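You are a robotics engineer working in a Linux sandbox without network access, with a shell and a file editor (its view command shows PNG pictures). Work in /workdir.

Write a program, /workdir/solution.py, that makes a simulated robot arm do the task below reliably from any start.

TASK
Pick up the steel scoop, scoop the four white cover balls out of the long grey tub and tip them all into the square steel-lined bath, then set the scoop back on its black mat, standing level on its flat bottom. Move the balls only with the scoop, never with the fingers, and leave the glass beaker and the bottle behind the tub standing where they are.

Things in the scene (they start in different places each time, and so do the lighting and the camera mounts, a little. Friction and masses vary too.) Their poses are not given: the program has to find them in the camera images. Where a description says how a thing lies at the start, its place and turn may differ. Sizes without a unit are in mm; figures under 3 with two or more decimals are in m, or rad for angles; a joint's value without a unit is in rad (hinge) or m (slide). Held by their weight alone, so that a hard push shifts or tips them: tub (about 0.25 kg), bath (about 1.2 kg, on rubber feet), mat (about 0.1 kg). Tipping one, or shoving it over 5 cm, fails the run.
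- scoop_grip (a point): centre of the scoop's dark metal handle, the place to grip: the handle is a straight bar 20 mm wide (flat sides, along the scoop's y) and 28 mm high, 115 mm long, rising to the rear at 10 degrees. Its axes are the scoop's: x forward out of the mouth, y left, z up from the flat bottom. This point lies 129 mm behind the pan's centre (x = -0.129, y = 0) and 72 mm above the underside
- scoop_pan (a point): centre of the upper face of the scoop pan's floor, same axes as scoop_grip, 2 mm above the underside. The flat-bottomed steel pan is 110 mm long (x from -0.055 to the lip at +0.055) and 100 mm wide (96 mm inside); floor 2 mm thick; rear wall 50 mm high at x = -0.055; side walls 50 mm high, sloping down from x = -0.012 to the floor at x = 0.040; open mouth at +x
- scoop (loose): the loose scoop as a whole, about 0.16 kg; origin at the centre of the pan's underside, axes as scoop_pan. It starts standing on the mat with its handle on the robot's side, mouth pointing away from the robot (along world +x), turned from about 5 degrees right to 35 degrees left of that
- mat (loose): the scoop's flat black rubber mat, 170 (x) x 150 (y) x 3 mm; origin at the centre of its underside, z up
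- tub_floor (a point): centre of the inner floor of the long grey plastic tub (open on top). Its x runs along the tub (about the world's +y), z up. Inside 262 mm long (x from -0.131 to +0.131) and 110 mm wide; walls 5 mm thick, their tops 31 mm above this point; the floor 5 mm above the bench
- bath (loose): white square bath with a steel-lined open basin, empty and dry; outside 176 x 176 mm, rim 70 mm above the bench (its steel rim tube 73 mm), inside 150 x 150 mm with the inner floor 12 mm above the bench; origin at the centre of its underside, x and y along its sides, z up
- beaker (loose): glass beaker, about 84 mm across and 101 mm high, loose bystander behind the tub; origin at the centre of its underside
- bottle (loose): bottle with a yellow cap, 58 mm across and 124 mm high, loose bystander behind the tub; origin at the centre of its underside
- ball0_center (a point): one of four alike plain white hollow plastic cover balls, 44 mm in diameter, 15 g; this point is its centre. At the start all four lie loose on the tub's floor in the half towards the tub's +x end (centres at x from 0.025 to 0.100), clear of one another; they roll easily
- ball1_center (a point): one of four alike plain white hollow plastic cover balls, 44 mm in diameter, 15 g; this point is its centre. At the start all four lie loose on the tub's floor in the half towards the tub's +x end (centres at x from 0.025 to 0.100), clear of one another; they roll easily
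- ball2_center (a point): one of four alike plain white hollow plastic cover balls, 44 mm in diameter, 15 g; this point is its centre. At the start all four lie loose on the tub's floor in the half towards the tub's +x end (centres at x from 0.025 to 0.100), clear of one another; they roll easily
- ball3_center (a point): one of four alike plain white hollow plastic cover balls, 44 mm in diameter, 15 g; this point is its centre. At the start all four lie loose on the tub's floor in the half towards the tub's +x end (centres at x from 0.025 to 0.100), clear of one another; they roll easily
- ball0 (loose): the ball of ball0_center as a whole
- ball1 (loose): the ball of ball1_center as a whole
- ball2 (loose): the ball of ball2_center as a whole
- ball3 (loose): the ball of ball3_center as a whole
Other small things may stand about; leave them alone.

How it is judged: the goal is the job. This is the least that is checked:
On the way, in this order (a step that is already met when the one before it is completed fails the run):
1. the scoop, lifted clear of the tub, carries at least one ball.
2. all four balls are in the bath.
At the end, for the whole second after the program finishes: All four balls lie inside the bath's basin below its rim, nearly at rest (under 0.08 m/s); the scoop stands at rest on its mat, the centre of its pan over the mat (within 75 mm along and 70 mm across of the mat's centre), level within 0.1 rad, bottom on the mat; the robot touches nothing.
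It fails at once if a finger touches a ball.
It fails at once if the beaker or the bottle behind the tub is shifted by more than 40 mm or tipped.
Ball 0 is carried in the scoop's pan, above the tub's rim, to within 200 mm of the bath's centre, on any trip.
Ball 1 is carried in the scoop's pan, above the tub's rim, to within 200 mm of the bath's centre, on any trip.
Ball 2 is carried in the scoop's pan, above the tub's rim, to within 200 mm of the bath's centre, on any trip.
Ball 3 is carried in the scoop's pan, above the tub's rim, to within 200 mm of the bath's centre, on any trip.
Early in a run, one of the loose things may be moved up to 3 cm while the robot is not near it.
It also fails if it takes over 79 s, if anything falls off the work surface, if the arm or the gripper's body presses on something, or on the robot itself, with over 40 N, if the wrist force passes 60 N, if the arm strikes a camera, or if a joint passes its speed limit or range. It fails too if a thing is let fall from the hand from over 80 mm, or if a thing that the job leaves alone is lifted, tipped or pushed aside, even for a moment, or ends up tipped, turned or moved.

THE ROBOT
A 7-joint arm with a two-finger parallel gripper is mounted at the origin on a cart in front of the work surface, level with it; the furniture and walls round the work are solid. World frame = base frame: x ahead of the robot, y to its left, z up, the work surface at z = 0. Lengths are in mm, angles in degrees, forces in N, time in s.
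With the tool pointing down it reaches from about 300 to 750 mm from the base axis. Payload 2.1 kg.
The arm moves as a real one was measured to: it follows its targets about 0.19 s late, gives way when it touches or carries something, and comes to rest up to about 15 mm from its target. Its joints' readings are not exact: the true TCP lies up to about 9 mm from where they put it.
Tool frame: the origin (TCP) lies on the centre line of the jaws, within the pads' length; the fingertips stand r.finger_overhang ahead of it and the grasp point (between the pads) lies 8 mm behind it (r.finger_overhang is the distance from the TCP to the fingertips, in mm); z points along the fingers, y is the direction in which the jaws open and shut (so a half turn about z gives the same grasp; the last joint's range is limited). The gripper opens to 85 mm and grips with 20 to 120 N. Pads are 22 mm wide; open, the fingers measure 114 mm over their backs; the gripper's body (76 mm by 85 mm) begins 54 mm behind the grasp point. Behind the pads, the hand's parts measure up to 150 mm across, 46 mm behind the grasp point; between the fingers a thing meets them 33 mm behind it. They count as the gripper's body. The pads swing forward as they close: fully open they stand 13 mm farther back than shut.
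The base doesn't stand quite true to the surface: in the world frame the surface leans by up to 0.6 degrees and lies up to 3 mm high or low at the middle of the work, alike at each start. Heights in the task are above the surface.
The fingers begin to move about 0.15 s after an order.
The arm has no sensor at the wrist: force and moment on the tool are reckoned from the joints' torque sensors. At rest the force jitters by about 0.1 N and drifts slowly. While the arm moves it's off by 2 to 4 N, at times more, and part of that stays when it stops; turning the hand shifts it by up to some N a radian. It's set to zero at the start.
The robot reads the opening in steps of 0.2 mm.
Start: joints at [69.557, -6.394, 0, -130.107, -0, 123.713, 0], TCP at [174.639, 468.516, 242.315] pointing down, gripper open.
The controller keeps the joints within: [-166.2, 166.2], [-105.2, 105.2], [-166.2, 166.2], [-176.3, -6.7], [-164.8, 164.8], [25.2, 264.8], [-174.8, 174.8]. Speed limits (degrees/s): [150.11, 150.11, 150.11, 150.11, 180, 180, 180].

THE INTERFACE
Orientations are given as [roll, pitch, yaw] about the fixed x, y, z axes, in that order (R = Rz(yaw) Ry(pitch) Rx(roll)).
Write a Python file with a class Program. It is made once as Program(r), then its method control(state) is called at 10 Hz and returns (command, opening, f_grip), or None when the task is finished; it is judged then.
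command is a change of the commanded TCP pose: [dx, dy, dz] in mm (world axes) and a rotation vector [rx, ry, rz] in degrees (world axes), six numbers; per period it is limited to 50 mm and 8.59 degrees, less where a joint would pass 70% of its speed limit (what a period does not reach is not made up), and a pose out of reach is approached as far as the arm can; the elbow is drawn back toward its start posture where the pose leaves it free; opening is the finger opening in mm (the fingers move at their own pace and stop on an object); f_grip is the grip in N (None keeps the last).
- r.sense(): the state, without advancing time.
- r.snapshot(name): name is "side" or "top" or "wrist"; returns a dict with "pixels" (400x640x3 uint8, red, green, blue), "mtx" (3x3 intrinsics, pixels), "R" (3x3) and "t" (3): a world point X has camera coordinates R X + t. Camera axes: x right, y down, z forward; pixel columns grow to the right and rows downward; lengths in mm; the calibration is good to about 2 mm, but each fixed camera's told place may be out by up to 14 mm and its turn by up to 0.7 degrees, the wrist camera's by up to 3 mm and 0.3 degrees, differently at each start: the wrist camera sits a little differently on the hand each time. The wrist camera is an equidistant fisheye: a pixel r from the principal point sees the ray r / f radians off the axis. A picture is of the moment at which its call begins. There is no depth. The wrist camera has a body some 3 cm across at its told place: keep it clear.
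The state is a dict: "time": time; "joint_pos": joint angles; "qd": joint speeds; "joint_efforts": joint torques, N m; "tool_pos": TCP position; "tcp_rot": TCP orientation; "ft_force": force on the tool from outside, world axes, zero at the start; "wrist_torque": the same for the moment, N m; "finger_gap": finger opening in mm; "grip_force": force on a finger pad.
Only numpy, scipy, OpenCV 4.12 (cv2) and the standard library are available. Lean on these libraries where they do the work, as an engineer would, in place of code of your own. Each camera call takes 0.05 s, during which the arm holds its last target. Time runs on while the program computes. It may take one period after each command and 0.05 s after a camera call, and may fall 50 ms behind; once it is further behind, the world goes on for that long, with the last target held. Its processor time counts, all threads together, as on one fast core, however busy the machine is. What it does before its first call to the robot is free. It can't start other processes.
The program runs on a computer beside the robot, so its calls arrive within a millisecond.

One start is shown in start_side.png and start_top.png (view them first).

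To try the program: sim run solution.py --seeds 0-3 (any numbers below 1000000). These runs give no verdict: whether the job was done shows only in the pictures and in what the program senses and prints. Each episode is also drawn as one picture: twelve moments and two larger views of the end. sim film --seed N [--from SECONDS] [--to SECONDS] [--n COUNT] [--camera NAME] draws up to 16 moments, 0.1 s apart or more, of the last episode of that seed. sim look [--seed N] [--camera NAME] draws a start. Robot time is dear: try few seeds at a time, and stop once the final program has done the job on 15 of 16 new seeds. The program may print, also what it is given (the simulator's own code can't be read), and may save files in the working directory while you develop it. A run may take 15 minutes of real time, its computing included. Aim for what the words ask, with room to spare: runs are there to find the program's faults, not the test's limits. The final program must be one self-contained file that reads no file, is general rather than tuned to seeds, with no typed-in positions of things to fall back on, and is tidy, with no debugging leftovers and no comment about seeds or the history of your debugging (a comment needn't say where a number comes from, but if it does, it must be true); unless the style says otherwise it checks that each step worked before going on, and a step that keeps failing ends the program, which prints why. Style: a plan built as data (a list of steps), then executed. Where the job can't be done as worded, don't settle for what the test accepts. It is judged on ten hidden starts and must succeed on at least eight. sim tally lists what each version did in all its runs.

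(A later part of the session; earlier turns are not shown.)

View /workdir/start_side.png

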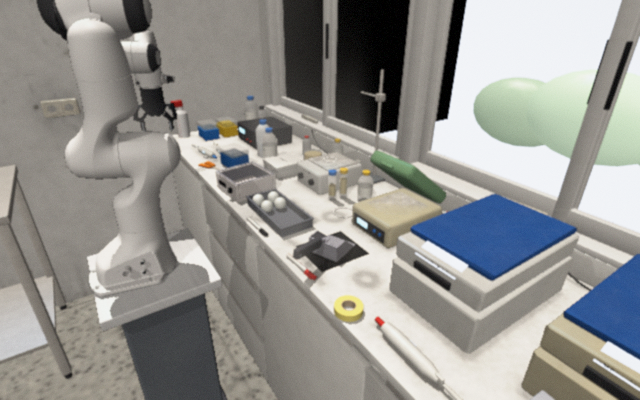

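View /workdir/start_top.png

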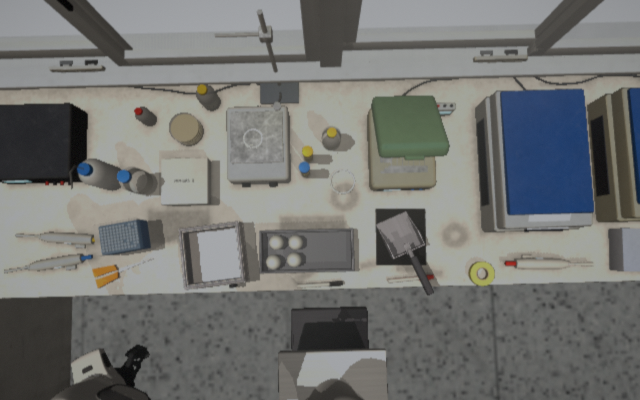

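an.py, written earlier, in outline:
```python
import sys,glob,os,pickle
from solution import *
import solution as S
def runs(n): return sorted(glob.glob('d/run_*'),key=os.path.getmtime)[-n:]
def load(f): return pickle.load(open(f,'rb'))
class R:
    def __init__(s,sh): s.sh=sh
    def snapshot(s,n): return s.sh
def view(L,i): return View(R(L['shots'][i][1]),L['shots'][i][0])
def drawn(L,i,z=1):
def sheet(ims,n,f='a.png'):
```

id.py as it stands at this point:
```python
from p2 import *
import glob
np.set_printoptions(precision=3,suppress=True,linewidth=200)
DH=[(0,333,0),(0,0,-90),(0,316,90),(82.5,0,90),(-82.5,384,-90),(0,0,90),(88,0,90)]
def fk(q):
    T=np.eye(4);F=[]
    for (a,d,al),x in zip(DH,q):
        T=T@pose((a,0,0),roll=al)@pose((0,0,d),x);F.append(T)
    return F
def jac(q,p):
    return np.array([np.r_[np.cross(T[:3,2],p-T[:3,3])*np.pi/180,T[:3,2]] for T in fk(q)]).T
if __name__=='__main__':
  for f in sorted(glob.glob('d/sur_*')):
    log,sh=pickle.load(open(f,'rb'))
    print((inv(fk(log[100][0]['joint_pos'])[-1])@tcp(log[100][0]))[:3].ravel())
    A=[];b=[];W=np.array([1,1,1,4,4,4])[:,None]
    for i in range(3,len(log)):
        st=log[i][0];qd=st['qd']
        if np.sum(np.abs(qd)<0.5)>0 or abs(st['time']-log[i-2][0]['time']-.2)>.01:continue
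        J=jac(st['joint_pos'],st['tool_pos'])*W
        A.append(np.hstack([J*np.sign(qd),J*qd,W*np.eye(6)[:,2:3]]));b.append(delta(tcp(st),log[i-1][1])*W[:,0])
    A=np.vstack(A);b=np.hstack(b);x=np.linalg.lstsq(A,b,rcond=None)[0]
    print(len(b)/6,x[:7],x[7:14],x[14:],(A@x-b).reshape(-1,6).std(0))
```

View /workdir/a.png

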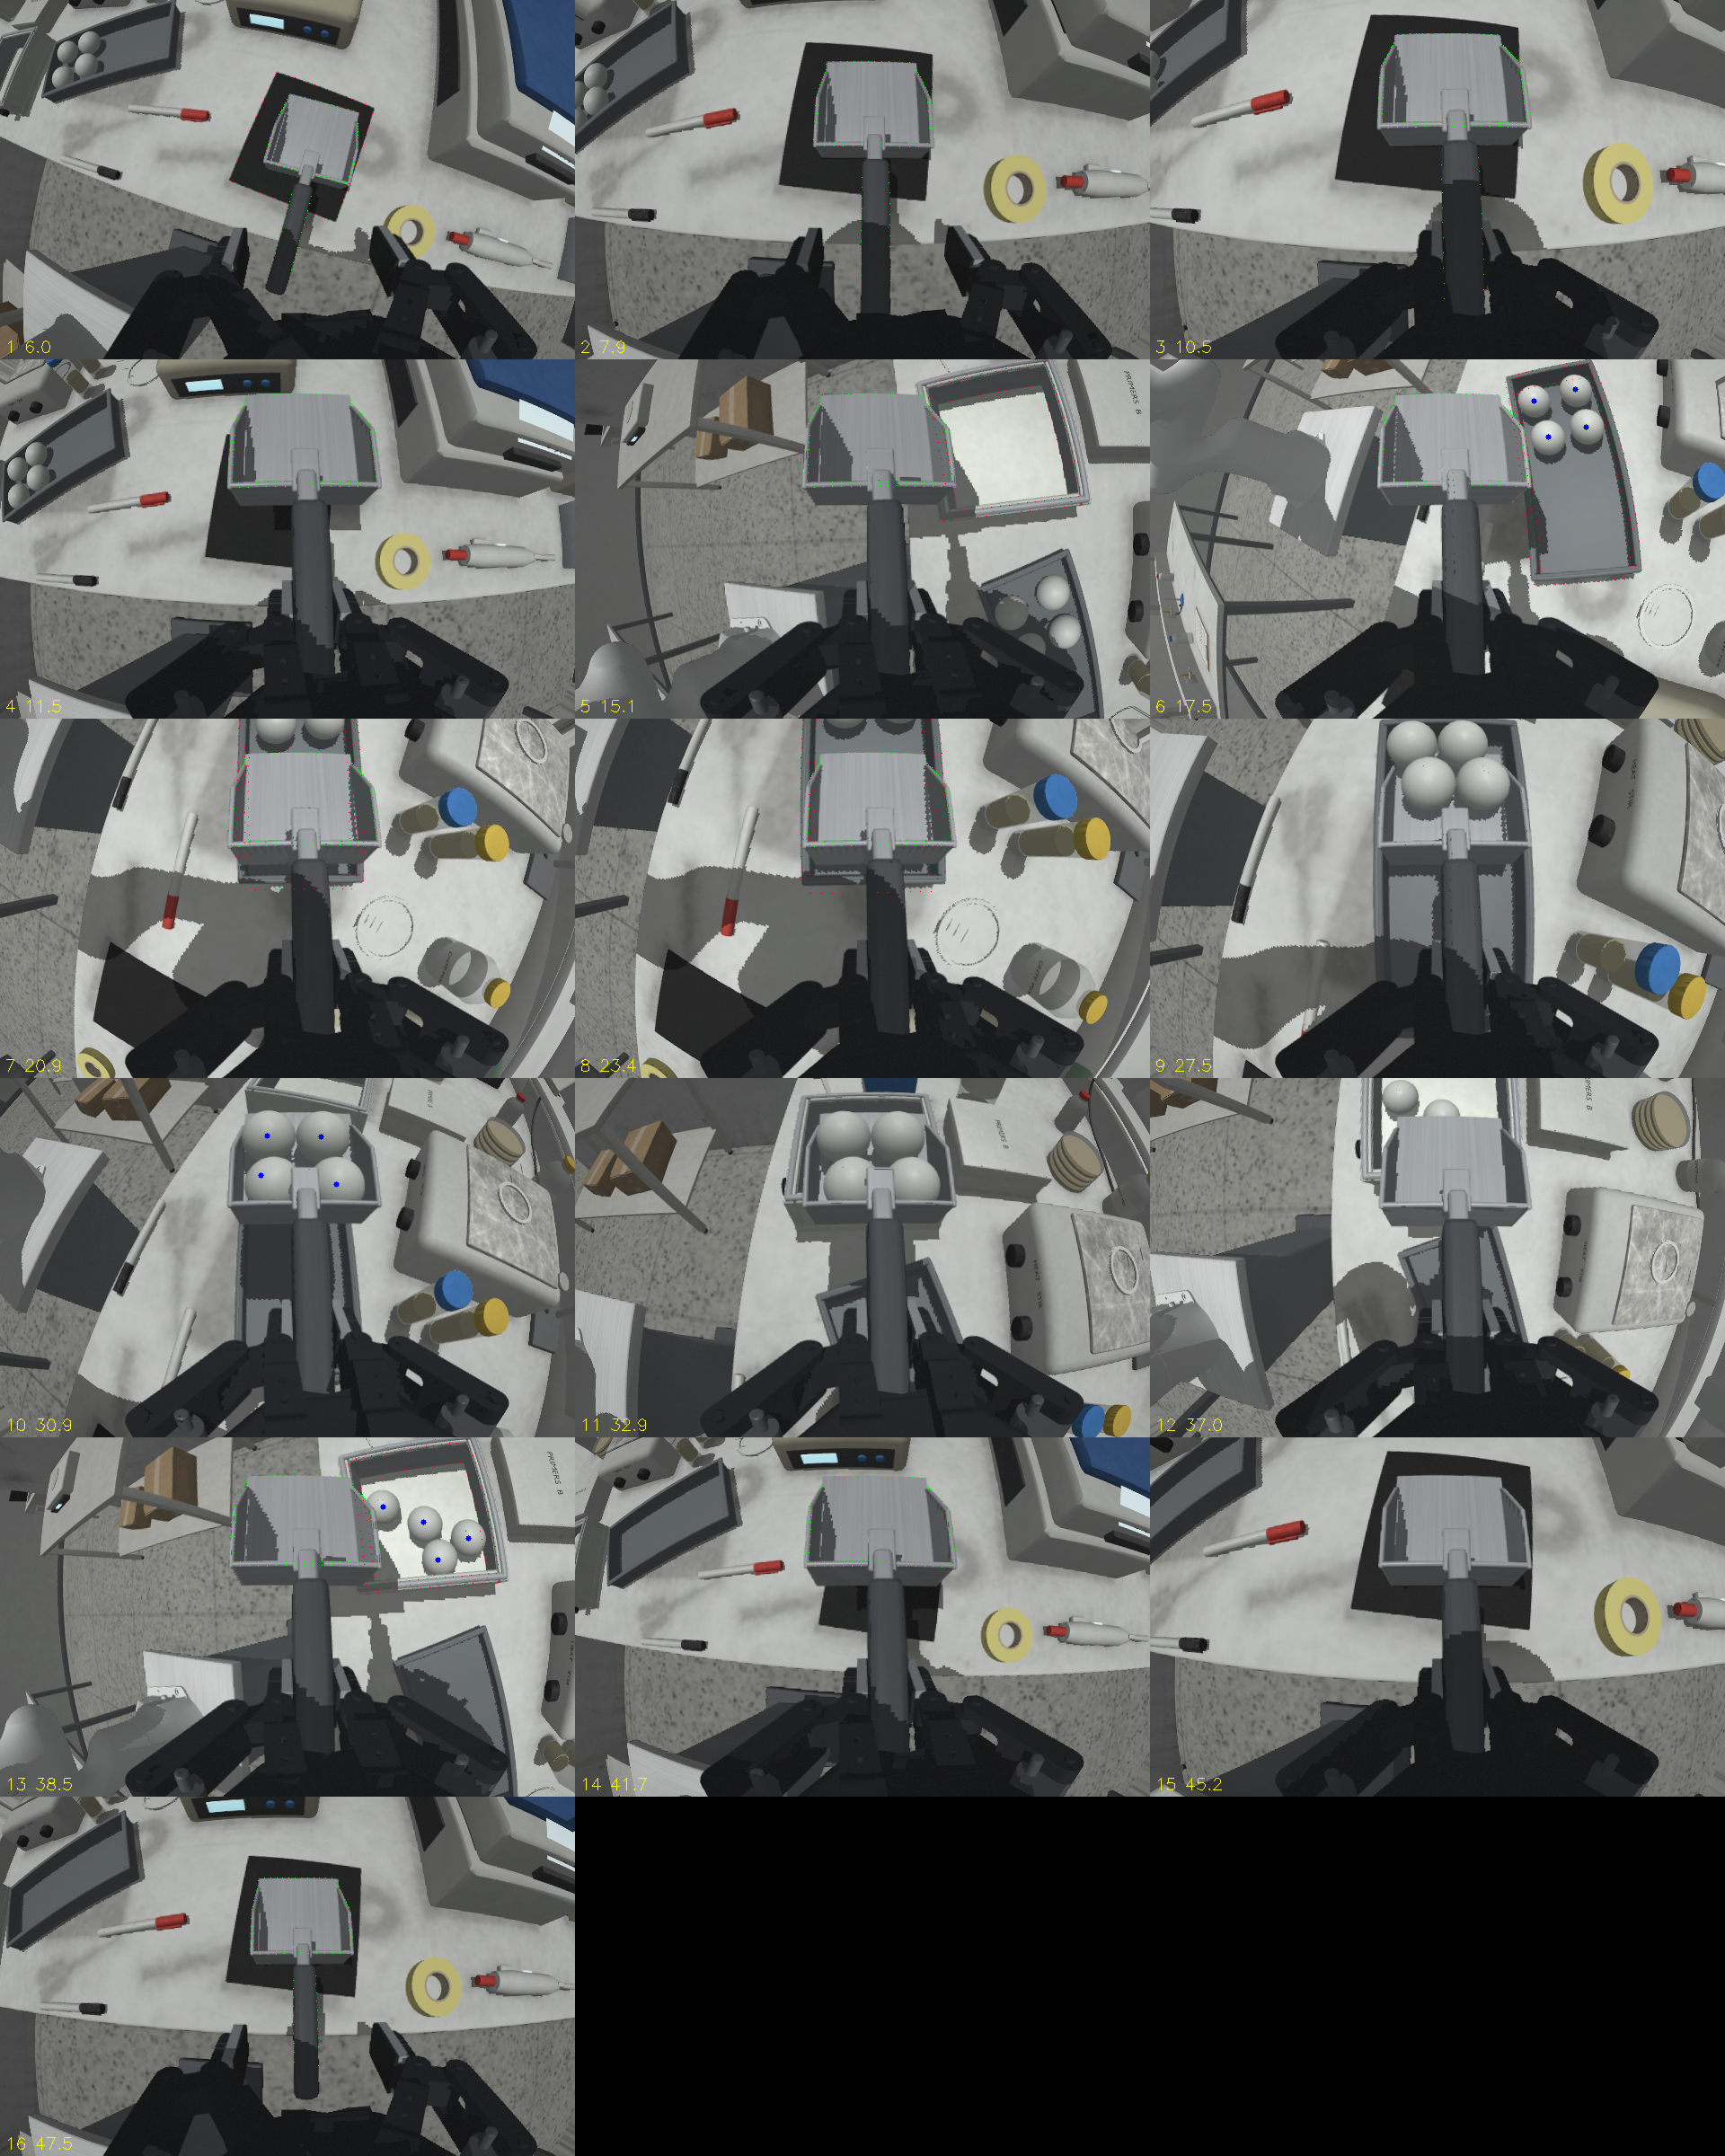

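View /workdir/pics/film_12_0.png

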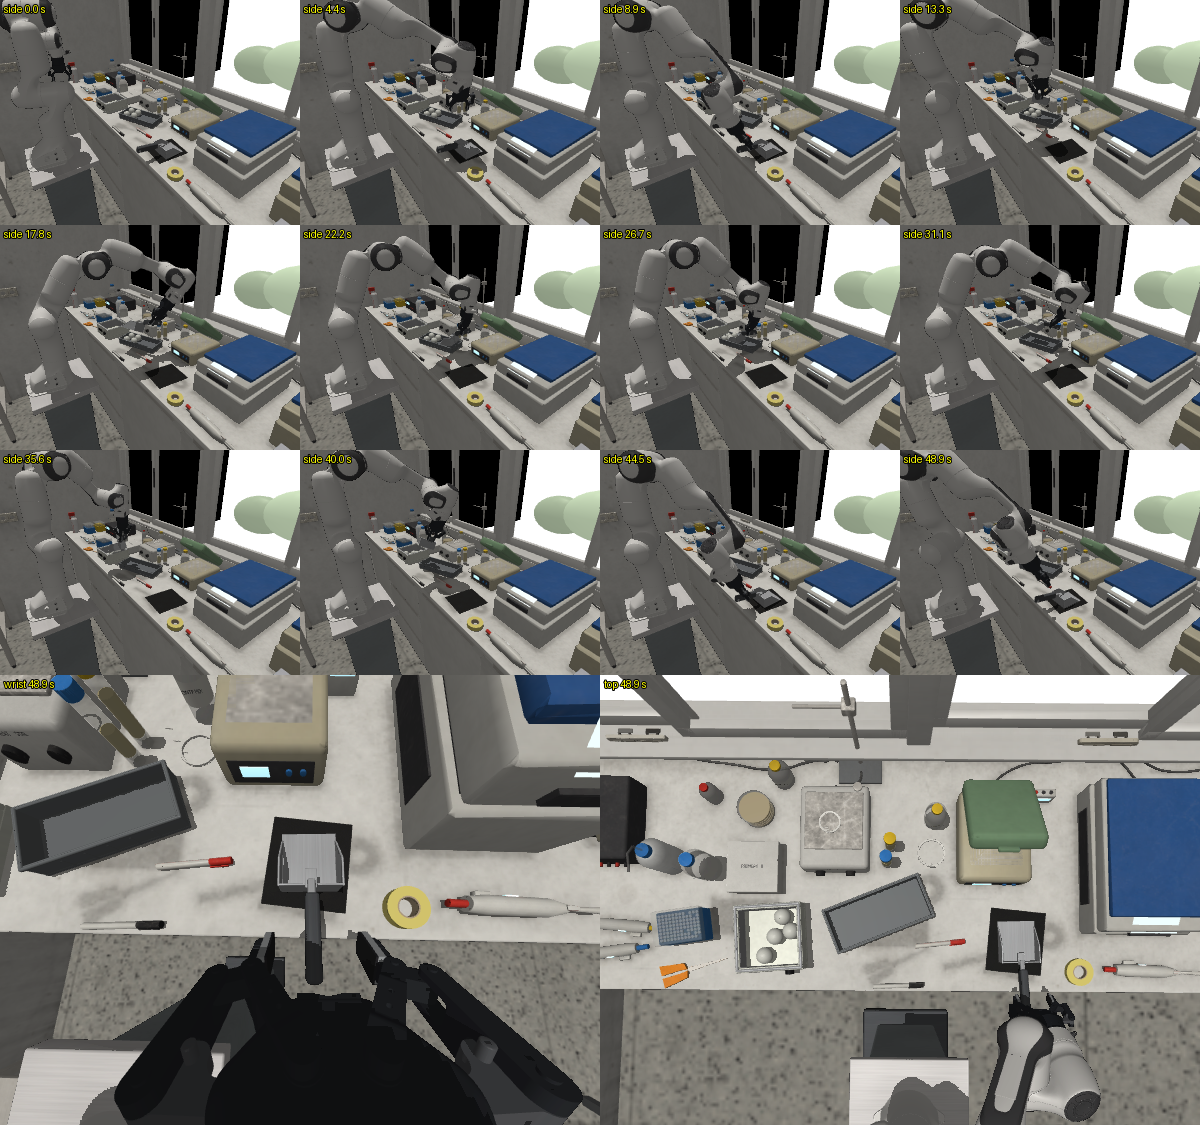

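```bash
cd /workdir; cat > id3.py <<'E'
from an import *
import id as K, p2
np.set_printoptions(precision=2)
seqs=[]
for f in sorted(glob.glob('d/sur_*')):
    log,sh=pickle.load(open(f,'rb'));seqs.append([(st,T,0) for st,T in log])
L=load(runs(1)[0]);s=[];pt=np.zeros(6)
for t in L['ticks']:
    s.append((t['st'],shifted(t['want']@inv(t['lit']),t['trim']+(t['trim']-pt)*.5/.3),12<t['st']['time']<44));pt=t['trim']
seqs.append(s)
rows=[]
for k,s in enumerate(seqs):
    for i in range(4,len(s)):
        st=s[i][0];qd=st['qd']
        if (np.abs(qd)<.4).any() or np.abs(qd).max()>25 or abs(st['time']-s[i-3][0]['time']-.3)>.01: continue
        T=pose(*st['tool_pos'],*st['tcp_rot']);q=st['joint_pos']
        J=K.jac(q,T[:3,3]);F=K.fk(q);Js=K.jac(q,F[-1][:3,3]+107*F[-1][:3,2]);Js[:3]*=.0573
        rows.append((J,Js,qd,difference(T,s[i-1][1]),difference(s[i-2][1],s[i-1][1]),s[i][2],qd-s[i-1][0]['qd']))
J,Js,qd,e,v,ld,acc=[np.array(x) for x in zip(*rows)];print(len(e))
W=np.array([1,1,1,4,4,4])
def res(x):
    Kq=np.array([40,30,50,25,35,25,10.])*np.exp(x[:7]);kx=400*np.exp(x[7]);kr=15*np.exp(x[8])
    Km=np.diag(Kq)+Js.transpose(0,2,1)@np.diag([kx]*3+[kr]*3)@Js
    D=np.diag([4,6,5,5,3,2,1.])*x[9]+x[10]*Js.transpose(0,2,1)@np.diag([37]*3+[2]*3)@Js
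    tau=x[11:18]*np.sign(qd)+(D@qd[...,None])[...,0]/57.3+Js[:,2]*(x[18]+x[19]*ld[:,None])+x[21:28]+x[28]*acc*np.array([2,2.5,1.5,1.2,.1,.1,.05])/5.73
    pred=(J@np.linalg.solve(Km,tau[...,None]))[...,0]*57.3+x[20]*v
    return np.r_[((pred-e)*W).ravel(),x[:9]*3]
x=np.r_[np.zeros(9),1,1,np.ones(7),np.zeros(11)]
r=least_squares(res,x,loss='soft_l1');x=r.x
print(np.exp(x[:9]),x[9:11],'f',x[11:18],'load',x[18:20],'delay',x[20],'bias',x[21:28],x[28]);print(r.fun[:-9].reshape(-1,6).std(0))
for i in range(3,16):
    v=view(L,i);st=L['shots'][i][2];tool=pose(*st['tool_pos'],*st['tcp_rot'])
    T,m=fit(v,HELD_SCOOP,L['shots'][i][4],[.3,.2,.3,.2,2,.2],GRIP);print(i,'%.1f'%st['time'],coordinates(GRASP@inv(tool)@T@GRIP),m,st['finger_gap'],st['grip_force'])
E
python3 id3.py
```

```text
126
[0.98 1.17 0.69 0.96 1.39 1.07 1.08 1.   0.75] [0.96 0.54] f [1.01 1.2  0.66 0.73 1.07 0.73 0.28] load [2.08 1.96] delay 1.052517835596227 bias [-0.34 -0.02 -0.13 -0.4   0.32 -0.2  -0.06] 0.29133955970219483
[0.69 1.09 0.72 0.79 0.63 1.36]
3 10.5 [-129.41   -0.09   72.01   -0.08    0.07    0.14] 0.7990430622009569 18.63 117.31658577919006
4 11.5 [-129.93   -1.69   72.55    0.03    0.32    0.78] 0.8421052631578947 18.63 116.86615347862244
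5 15.1 [-129.75   -1.67   72.6    -0.03    0.47    0.72] 0.7129186602870813 18.63 116.89119815826416
6 17.5 [-129.6    -1.57   72.69   -0.03    0.46    0.81] 0.7703349282296651 18.63 116.88534021377563
7 20.9 [-129.78   -1.65   72.63   -0.02    0.3     0.75] 0.7942583732057417 18.63 116.96775913238525
8 23.4 [-129.88   -1.71   72.62    0.      0.23    0.75] 0.8421052631578947 18.63 116.98743224143982
9 27.5 [-129.82   -1.72   72.64   -0.01    0.45    0.77] 0.7320574162679426 18.63 117.01104283332825
10 30.9 [-129.64   -1.69   72.74    0.      0.41    0.79] 0.7990430622009569 18.63 117.11602091789246
11 32.9 [-129.69   -1.68   72.65    0.01    0.39    0.77] 0.7942583732057417 18.63 117.26554155349731
12 37.0 [-130.02   -1.85   72.6    -0.05    1.67    0.39] 0.7655502392344498 18.423 124.96814489364624
13 38.5 [-129.91   -1.76   72.61    0.02    1.69    0.46] 0.7368421052631579 18.423 125.0509786605835
14 41.7 [-129.97   -1.76   72.63   -0.02    1.82    0.29] 0.8086124401913876 18.423 124.95421886444092
15 45.2 [-130.08   -1.69   72.66    0.07    1.58    0.32] 0.8660287081339713 18.423 125.61324834823608
```

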